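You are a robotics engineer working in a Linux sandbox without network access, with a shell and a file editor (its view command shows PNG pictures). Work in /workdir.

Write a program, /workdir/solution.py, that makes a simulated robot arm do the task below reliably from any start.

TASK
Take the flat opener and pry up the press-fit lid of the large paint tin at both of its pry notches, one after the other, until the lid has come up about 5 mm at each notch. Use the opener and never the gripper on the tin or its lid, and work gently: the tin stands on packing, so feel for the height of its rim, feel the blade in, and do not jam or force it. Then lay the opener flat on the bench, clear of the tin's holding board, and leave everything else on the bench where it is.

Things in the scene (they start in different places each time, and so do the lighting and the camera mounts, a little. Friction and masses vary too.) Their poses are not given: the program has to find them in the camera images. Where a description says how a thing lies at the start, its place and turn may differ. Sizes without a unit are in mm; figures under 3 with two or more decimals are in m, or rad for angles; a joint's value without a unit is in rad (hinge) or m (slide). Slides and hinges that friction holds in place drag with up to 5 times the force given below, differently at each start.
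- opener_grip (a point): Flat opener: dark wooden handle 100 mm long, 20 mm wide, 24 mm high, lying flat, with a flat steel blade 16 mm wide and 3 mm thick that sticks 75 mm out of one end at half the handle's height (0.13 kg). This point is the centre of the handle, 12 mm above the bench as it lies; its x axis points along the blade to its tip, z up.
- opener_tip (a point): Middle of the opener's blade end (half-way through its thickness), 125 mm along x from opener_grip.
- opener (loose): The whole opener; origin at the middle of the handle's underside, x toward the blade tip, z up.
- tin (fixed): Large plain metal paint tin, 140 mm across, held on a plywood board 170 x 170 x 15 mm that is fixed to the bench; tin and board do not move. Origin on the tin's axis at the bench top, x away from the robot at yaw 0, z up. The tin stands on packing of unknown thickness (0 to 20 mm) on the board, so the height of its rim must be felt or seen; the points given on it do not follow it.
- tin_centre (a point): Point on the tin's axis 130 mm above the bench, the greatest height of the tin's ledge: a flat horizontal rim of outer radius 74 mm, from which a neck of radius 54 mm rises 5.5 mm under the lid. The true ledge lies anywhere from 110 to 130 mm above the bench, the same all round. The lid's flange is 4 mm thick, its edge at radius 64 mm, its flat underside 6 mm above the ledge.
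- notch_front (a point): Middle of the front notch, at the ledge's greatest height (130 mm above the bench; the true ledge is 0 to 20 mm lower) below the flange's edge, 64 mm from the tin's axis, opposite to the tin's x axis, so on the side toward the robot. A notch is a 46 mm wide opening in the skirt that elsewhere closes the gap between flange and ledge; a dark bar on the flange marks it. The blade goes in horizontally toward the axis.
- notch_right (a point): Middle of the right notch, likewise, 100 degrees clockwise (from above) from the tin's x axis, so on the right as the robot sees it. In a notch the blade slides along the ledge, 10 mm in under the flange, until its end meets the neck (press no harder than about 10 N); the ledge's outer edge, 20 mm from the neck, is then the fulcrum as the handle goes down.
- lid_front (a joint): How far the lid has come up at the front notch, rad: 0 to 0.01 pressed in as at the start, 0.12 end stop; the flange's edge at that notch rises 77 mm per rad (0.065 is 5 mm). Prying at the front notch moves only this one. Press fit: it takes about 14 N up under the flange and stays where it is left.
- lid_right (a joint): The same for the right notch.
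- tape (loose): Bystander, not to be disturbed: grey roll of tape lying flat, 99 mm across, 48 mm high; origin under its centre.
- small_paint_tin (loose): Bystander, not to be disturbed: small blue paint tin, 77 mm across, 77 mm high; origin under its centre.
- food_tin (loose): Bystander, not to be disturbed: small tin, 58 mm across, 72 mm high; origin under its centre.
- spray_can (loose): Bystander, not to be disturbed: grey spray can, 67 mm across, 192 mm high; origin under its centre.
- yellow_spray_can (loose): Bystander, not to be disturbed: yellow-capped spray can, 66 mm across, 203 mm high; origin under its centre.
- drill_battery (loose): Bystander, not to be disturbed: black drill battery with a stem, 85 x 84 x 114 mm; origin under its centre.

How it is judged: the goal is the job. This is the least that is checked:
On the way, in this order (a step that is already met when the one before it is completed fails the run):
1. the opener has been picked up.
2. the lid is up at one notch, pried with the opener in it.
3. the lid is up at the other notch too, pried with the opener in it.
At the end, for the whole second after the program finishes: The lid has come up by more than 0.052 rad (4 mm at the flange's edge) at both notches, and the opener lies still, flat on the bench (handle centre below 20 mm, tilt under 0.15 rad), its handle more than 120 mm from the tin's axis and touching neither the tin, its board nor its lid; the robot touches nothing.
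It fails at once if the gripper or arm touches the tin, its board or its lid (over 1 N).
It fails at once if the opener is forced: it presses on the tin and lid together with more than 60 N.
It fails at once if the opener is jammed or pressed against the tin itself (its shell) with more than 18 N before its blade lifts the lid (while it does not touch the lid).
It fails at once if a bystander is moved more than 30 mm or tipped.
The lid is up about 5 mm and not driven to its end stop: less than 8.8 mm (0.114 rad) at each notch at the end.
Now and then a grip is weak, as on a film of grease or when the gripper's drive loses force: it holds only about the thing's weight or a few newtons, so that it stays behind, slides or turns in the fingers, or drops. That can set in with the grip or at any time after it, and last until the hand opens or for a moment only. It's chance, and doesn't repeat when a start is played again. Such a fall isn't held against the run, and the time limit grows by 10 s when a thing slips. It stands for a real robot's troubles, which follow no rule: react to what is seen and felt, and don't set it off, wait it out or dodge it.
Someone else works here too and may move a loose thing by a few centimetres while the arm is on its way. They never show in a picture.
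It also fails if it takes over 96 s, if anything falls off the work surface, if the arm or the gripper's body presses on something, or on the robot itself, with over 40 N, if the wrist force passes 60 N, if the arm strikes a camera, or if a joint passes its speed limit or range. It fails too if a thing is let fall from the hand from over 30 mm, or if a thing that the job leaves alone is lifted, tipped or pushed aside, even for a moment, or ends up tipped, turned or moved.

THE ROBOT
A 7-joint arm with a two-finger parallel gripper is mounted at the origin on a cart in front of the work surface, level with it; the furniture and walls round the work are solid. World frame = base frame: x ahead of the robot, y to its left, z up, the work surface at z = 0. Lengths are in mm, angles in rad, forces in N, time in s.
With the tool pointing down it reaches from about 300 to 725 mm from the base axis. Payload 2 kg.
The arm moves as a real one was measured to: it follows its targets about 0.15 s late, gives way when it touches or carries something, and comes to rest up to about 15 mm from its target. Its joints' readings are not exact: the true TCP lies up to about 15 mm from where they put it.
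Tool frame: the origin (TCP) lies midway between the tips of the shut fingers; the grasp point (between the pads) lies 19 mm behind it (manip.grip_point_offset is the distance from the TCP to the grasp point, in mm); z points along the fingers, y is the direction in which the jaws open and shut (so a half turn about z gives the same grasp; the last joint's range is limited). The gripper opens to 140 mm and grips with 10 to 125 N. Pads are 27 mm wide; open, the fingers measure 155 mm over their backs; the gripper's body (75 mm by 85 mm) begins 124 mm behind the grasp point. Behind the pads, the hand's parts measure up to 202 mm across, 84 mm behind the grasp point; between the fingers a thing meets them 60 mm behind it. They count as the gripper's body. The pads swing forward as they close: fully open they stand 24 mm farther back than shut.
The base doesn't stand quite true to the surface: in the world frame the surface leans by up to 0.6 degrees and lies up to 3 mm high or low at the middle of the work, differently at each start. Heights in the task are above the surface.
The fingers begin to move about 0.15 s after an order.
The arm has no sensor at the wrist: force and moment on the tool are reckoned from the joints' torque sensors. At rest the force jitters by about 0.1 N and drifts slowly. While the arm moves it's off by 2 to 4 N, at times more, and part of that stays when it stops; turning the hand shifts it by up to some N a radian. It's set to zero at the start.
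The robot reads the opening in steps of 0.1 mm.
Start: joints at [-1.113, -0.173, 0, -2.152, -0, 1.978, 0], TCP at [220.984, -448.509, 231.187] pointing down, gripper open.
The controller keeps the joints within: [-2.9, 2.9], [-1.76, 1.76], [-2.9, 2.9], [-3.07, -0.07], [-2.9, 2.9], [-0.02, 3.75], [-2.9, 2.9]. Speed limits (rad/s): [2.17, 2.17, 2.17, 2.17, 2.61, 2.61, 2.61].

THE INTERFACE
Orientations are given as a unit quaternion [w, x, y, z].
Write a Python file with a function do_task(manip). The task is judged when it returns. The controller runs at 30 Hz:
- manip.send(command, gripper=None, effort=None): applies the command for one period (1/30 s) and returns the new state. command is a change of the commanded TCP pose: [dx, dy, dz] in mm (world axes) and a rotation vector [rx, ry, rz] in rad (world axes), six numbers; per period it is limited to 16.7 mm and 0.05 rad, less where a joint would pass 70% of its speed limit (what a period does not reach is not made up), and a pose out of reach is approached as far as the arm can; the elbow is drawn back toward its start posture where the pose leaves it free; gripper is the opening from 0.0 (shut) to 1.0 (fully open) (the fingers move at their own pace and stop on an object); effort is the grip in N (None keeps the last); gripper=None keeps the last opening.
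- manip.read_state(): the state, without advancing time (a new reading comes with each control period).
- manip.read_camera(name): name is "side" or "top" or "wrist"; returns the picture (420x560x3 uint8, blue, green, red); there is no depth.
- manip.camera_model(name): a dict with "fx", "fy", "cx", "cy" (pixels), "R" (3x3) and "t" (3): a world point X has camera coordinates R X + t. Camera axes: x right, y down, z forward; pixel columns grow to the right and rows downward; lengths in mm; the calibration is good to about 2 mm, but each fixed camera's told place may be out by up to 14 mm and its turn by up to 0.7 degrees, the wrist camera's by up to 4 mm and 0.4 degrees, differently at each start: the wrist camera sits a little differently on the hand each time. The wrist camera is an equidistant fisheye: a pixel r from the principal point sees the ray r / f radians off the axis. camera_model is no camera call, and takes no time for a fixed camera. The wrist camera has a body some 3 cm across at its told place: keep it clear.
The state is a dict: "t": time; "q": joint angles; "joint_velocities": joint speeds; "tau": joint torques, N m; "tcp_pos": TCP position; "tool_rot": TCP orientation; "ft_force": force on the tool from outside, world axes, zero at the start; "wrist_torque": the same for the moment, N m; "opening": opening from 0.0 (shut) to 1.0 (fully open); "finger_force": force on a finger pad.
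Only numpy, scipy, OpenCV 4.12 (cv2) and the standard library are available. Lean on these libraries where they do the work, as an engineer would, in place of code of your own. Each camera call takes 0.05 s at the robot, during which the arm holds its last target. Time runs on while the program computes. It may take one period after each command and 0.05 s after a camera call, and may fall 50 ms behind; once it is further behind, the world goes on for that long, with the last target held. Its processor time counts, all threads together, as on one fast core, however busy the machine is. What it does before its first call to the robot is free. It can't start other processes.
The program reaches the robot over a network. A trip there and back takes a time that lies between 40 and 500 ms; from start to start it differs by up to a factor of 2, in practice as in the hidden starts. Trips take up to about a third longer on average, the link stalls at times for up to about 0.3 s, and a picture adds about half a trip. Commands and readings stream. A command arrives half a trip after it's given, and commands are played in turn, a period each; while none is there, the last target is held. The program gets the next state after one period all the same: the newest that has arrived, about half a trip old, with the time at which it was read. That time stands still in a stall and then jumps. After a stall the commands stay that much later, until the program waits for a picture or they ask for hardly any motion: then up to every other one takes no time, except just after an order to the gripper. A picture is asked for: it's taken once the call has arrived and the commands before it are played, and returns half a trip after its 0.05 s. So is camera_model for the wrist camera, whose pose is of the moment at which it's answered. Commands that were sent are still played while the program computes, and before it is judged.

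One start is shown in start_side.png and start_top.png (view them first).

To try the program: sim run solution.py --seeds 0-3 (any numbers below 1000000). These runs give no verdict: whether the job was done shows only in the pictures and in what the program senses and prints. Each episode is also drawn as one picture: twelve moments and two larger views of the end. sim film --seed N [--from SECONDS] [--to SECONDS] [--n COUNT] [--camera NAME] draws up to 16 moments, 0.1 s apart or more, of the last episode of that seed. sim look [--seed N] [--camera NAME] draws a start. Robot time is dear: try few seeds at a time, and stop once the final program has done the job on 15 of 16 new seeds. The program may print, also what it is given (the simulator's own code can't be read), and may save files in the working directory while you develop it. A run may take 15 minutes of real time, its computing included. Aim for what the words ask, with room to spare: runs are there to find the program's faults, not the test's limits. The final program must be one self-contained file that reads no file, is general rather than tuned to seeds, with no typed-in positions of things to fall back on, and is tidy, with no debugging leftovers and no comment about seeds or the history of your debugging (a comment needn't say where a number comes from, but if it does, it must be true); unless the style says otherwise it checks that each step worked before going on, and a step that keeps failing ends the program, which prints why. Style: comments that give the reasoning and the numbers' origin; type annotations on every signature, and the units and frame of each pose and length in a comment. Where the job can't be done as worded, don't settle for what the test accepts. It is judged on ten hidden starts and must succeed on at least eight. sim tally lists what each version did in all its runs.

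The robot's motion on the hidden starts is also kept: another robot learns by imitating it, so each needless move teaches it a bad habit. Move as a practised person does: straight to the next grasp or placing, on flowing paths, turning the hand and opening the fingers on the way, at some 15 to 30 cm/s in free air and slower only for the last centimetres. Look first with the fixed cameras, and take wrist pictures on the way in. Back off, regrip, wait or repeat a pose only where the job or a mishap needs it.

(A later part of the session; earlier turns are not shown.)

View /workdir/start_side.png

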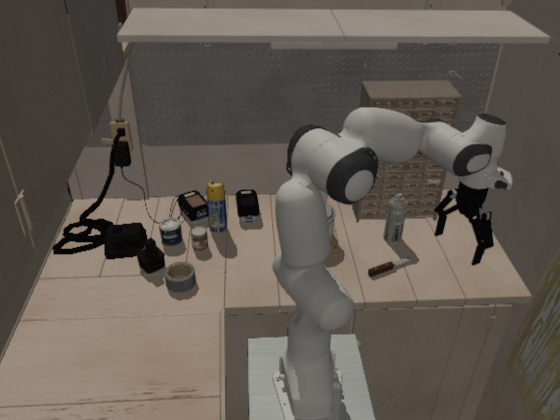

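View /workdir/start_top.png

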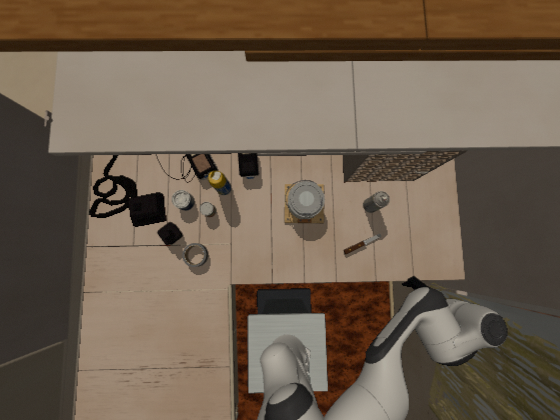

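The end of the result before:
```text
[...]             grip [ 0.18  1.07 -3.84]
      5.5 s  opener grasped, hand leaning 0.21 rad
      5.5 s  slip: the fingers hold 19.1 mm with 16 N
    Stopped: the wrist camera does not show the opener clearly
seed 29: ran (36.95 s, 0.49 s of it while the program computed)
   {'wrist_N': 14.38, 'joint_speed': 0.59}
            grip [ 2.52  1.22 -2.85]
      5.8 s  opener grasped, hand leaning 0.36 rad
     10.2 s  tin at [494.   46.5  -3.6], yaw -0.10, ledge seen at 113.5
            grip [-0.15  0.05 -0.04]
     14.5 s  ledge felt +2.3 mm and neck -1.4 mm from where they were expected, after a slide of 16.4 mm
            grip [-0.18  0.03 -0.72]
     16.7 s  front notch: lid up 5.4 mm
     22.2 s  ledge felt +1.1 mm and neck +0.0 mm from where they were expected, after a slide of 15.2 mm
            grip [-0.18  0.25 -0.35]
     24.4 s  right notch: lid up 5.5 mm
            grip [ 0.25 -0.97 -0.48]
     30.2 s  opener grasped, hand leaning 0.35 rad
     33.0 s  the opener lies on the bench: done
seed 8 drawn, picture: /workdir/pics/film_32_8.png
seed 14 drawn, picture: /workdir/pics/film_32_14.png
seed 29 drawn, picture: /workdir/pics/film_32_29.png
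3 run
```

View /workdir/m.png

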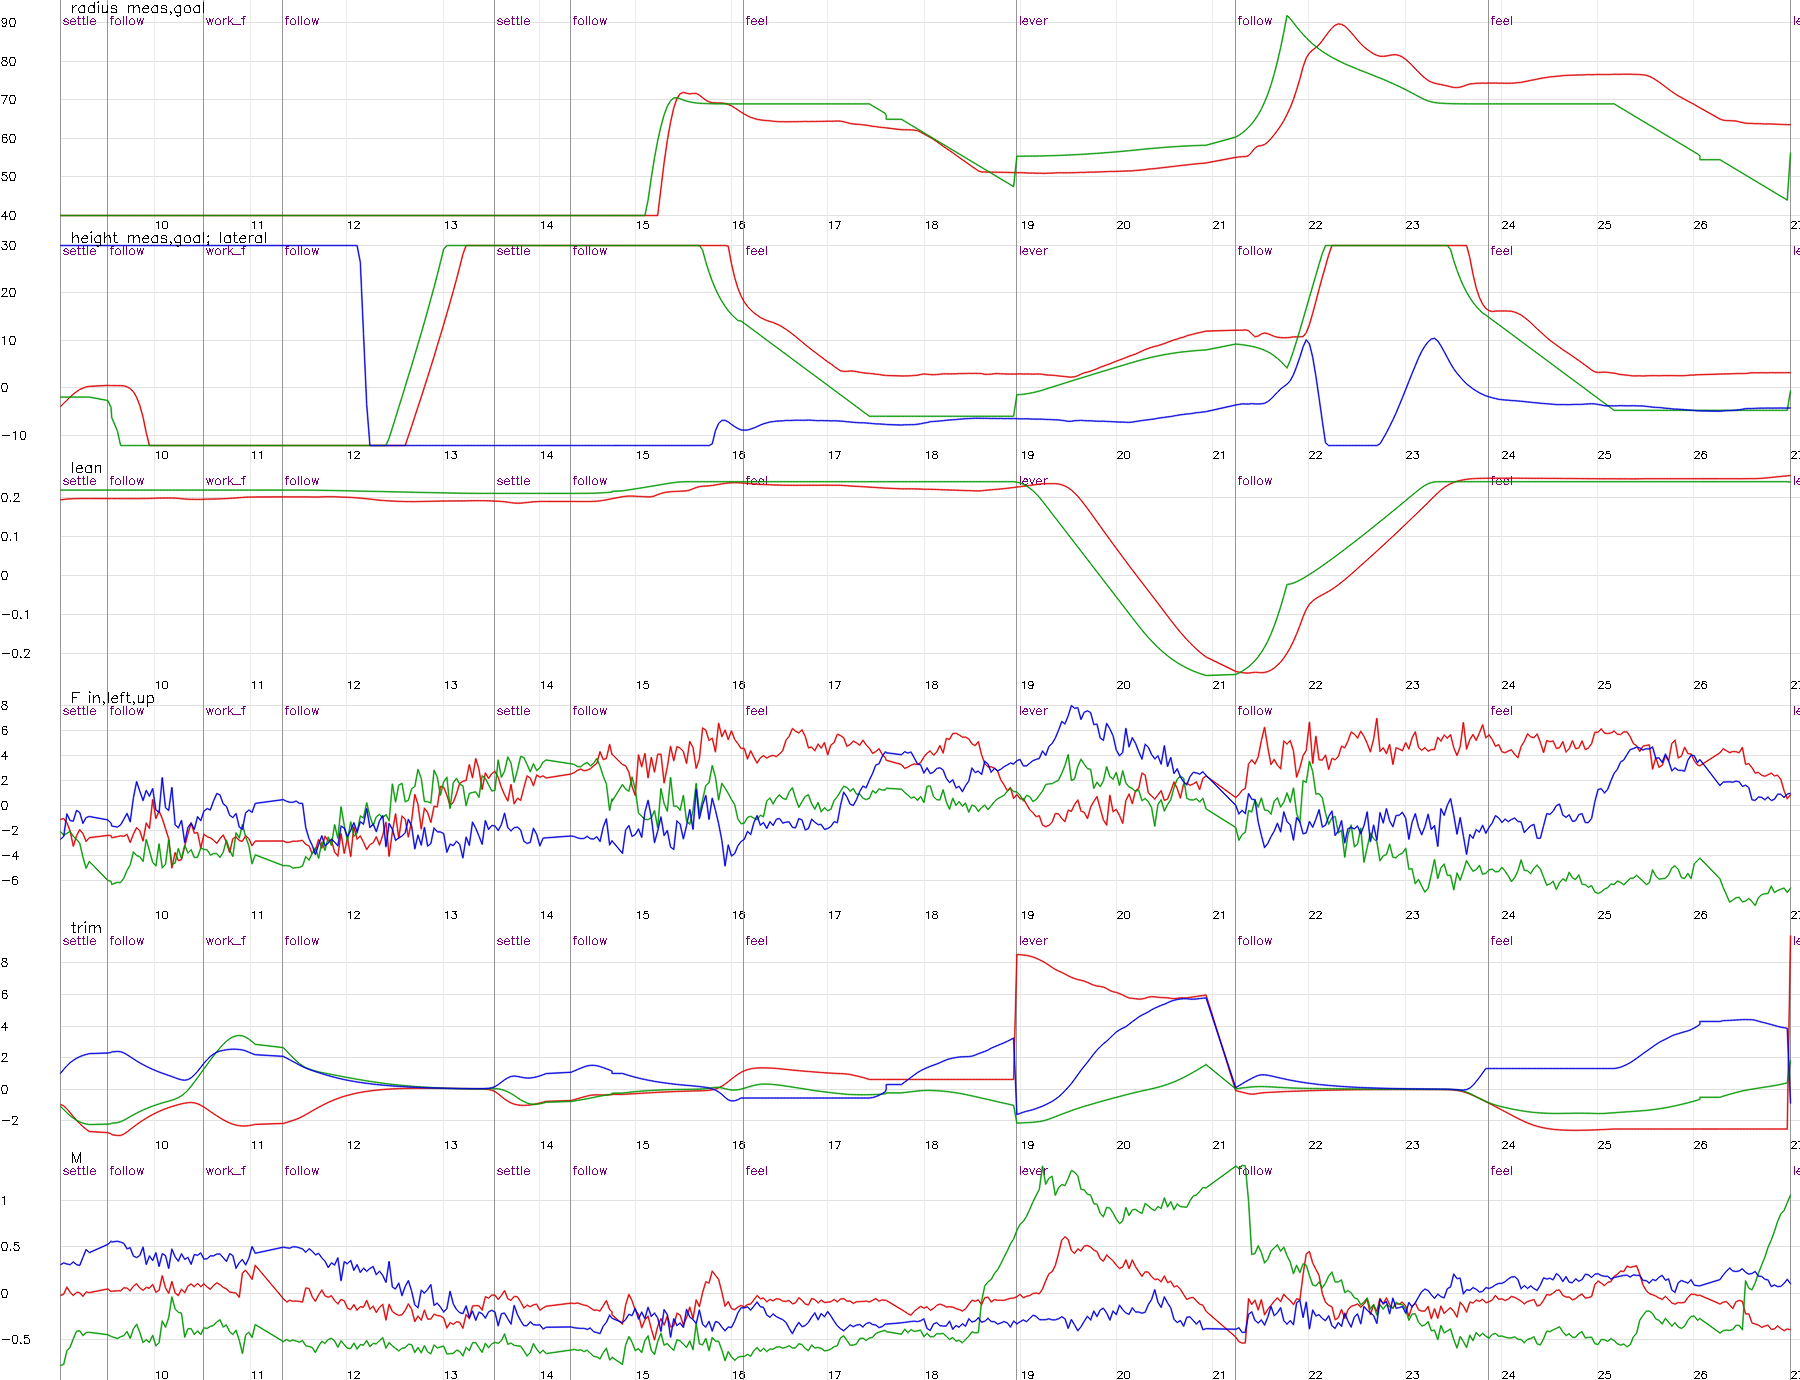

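```bash
cd /workdir; cat > v5.py <<'E'
import pickle,sys,cv2,numpy as np
o=[]
for s in sys.argv[1].split(','):
    L,P,J=pickle.load(open(f'd/r{s}.pk','rb'))
    for p in P:
        if p[0]=='wrist' and (len(sys.argv)<3 or p[4] in sys.argv[2].split(',')):
            im=p[1].copy();cv2.putText(im,f"{s} {p[4]} {p[3]['t']:.1f}",(5,20),0,.7,(0,0,255),2);o.append(im)
while len(o)%4:o.append(o[0]*0)
cv2.imwrite('m.png',np.vstack([np.hstack(o[i:i+4]) for i in range(0,len(o),4)]))
E
python3 v5.py 14,29 sight_opener,do_task; python3 - <<'E'
import pickle,numpy as np
np.set_printoptions(precision=1,suppress=True)
L,P,J=pickle.load(open('d/r14.pk','rb'))
for l in L:
    if 4.7<l['t']<9:print(round(l['t'],2),l['tag'],l['goal'],round(l['opening']*140,1),round(l['finger_force']),l['ft_force']) if l['t']<5.8 or int(l['t']*30)%6==0 else 0
E
```

View /workdir/m.png

```text
4.71 follow [ 457.6 -406.5   17.6    1.9    0.2] 60.0 0 [ 0.5  0.8 -3.9]
4.74 follow [ 457.6 -406.5   16.6    1.9    0.2] 60.0 0 [-0.5  3.1 -2. ]
4.77 follow [ 457.6 -406.5   15.7    1.9    0.2] 60.0 0 [ 0.9  1.3 -1.7]
4.8 follow [ 457.6 -406.5   15.     1.9    0.2] 60.0 0 [ 0.1  1.3 -1.5]
4.84 work_f [ 457.6 -406.5   15.     1.9    0.2] 60.0 0 [ 0.7  0.7 -1.8]
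4.87 work_f [ 457.6 -406.5   15.     1.9    0.2] 60.0 0 [ 0.8  1.2 -1.5]
4.9 work_f [ 457.6 -406.5   15.     1.9    0.2] 60.0 0 [ 1.2  1.  -1.2]
4.94 work_f [ 457.6 -406.5   15.     1.9    0.2] 60.0 0 [ 1.1  1.2 -0.9]
4.97 work_f [ 457.6 -406.5   15.     1.9    0.2] 60.0 0 [ 0.5  1.2 -0.8]
5.01 work_f [ 457.6 -406.5   15.     1.9    0.2] 60.0 0 [ 0.3  1.2 -0.3]
5.04 work_f [ 457.6 -406.5   15.     1.9    0.2] 56.0 0 [0.1 1.4 0.2]
5.08 work_f [ 457.6 -406.5   15.     1.9    0.2] 48.0 0 [ 0.3  1.8 -0.1]
5.11 work_f [ 457.6 -406.5   15.     1.9    0.2] 39.8 0 [ 0.2  1.8 -0.5]
5.13 work_f [ 457.6 -406.5   15.     1.9    0.2] 33.5 0 [ 0.1  2.  -0.8]
5.17 work_f [ 457.6 -406.5   15.     1.9    0.2] 23.1 0 [ 0.8  1.1 -1.5]
5.21 work_f [ 457.6 -406.5   15.     1.9    0.2] 16.1 62 [ 1.2  2.1 -1.2]
5.24 work_f [ 457.6 -406.5   15.     1.9    0.2] 14.0 100 [ 0.6  1.3 -1.1]
5.28 work_f [ 457.6 -406.5   15.     1.9    0.2] 14.0 100 [ 0.8  1.8 -1.7]
5.31 work_f [ 457.6 -406.5   15.     1.9    0.2] 14.0 100 [ 0.3  1.7 -2.3]
5.34 work_f [ 457.6 -406.5   15.     1.9    0.2] 14.0 101 [ 0.6  1.1 -2.6]
5.52 follow [ 457.6 -406.5   15.8    1.9    0.2] 19.1 16 [ 0.5  0.3 -0.8]
5.55 follow [ 458.1 -406.    15.9    1.9    0.2] 19.1 15 [ 0.6 -0.5 -2.4]
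5.58 follow [ 458.6 -405.5   16.1    1.9    0.2] 19.2 14 [ 0.5 -0.4 -2.2]
5.62 follow [ 459.2 -404.9   16.3    1.9    0.2] 19.2 14 [ 0.4 -0.2 -2.4]
5.65 follow [ 459.9 -404.1   16.6    1.9    0.2] 19.2 14 [ 0.3 -0.2 -2.6]
5.68 follow [ 460.7 -403.2   16.8    1.9    0.2] 19.2 14 [ 0.3 -0.6 -2.8]
5.72 follow [ 461.7 -402.2   17.2    1.9    0.2] 19.2 14 [ 0.7 -0.9 -3.2]
5.75 follow [ 462.6 -401.2   17.5    1.9    0.2] 19.2 14 [ 0.9 -1.1 -3. ]
5.78 follow [ 463.4 -400.4   17.8    1.9    0.2] 19.2 14 [ 0.4 -1.  -3. ]
5.82 follow [ 464.2 -399.6   18.     1.9    0.2] 19.2 14 [ 0.1 -0.9 -2.6]
6.02 feel [ 466.3 -397.4   18.3    1.9    0.2] 19.2 14 [ 0.5 -0.7 -0. ]
6.22 feel [ 466.3 -397.4   15.3    1.9    0.2] 19.2 14 [ 0.4  1.5 -0.8]
6.42 feel [ 466.3 -397.4   12.3    1.9    0.2] 19.2 14 [-0.3  0.9  0.3]
6.62 feel [ 466.3 -397.4    9.3    1.9    0.2] 19.2 14 [0.3 1.4 0.9]
6.82 feel [ 466.3 -397.4    6.3    1.9    0.2] 19.2 14 [-0.   1.3 -0.2]
7.01 feel [ 466.3 -397.4    3.3    1.9    0.2] 19.4 14 [-1.   0.5  0.7]
7.22 feel [ 466.3 -397.4    0.3    1.9    0.2] 19.5 14 [-0.4 -0.4  2.6]
7.41 feel [ 466.3 -397.4   -2.7    1.9    0.2] 19.5 14 [-0.9  0.5  5.6]
7.61 work_f [ 466.5 -399.6    6.3    1.9    0.2] 19.6 14 [-0.7  1.3  5.5]
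7.81 work_f [ 466.5 -399.6    6.3    1.9    0.2] 54.4 0 [-0.8 -0.2 -1.2]
8.02 follow [ 466.5 -399.6    7.     1.9    0.2] 60.0 0 [ 0.2  0.8 -0.4]
8.22 follow [ 466.5 -399.6   24.6    1.9    0.2] 60.0 0 [ 0.9  1.4 -0.8]
8.42 follow [ 466.5 -399.6   64.7    1.9    0.2] 60.0 0 [ 0.1  1.2 -1.8]
8.61 follow [ 466.5 -399.6   97.9    1.9    0.2] 60.0 0 [-0.6  1.3 -0.9]
8.81 settle [ 466.5 -399.6  106.3    1.9    0.2] 60.0 0 [-0.4  1.2 -0.7]
```

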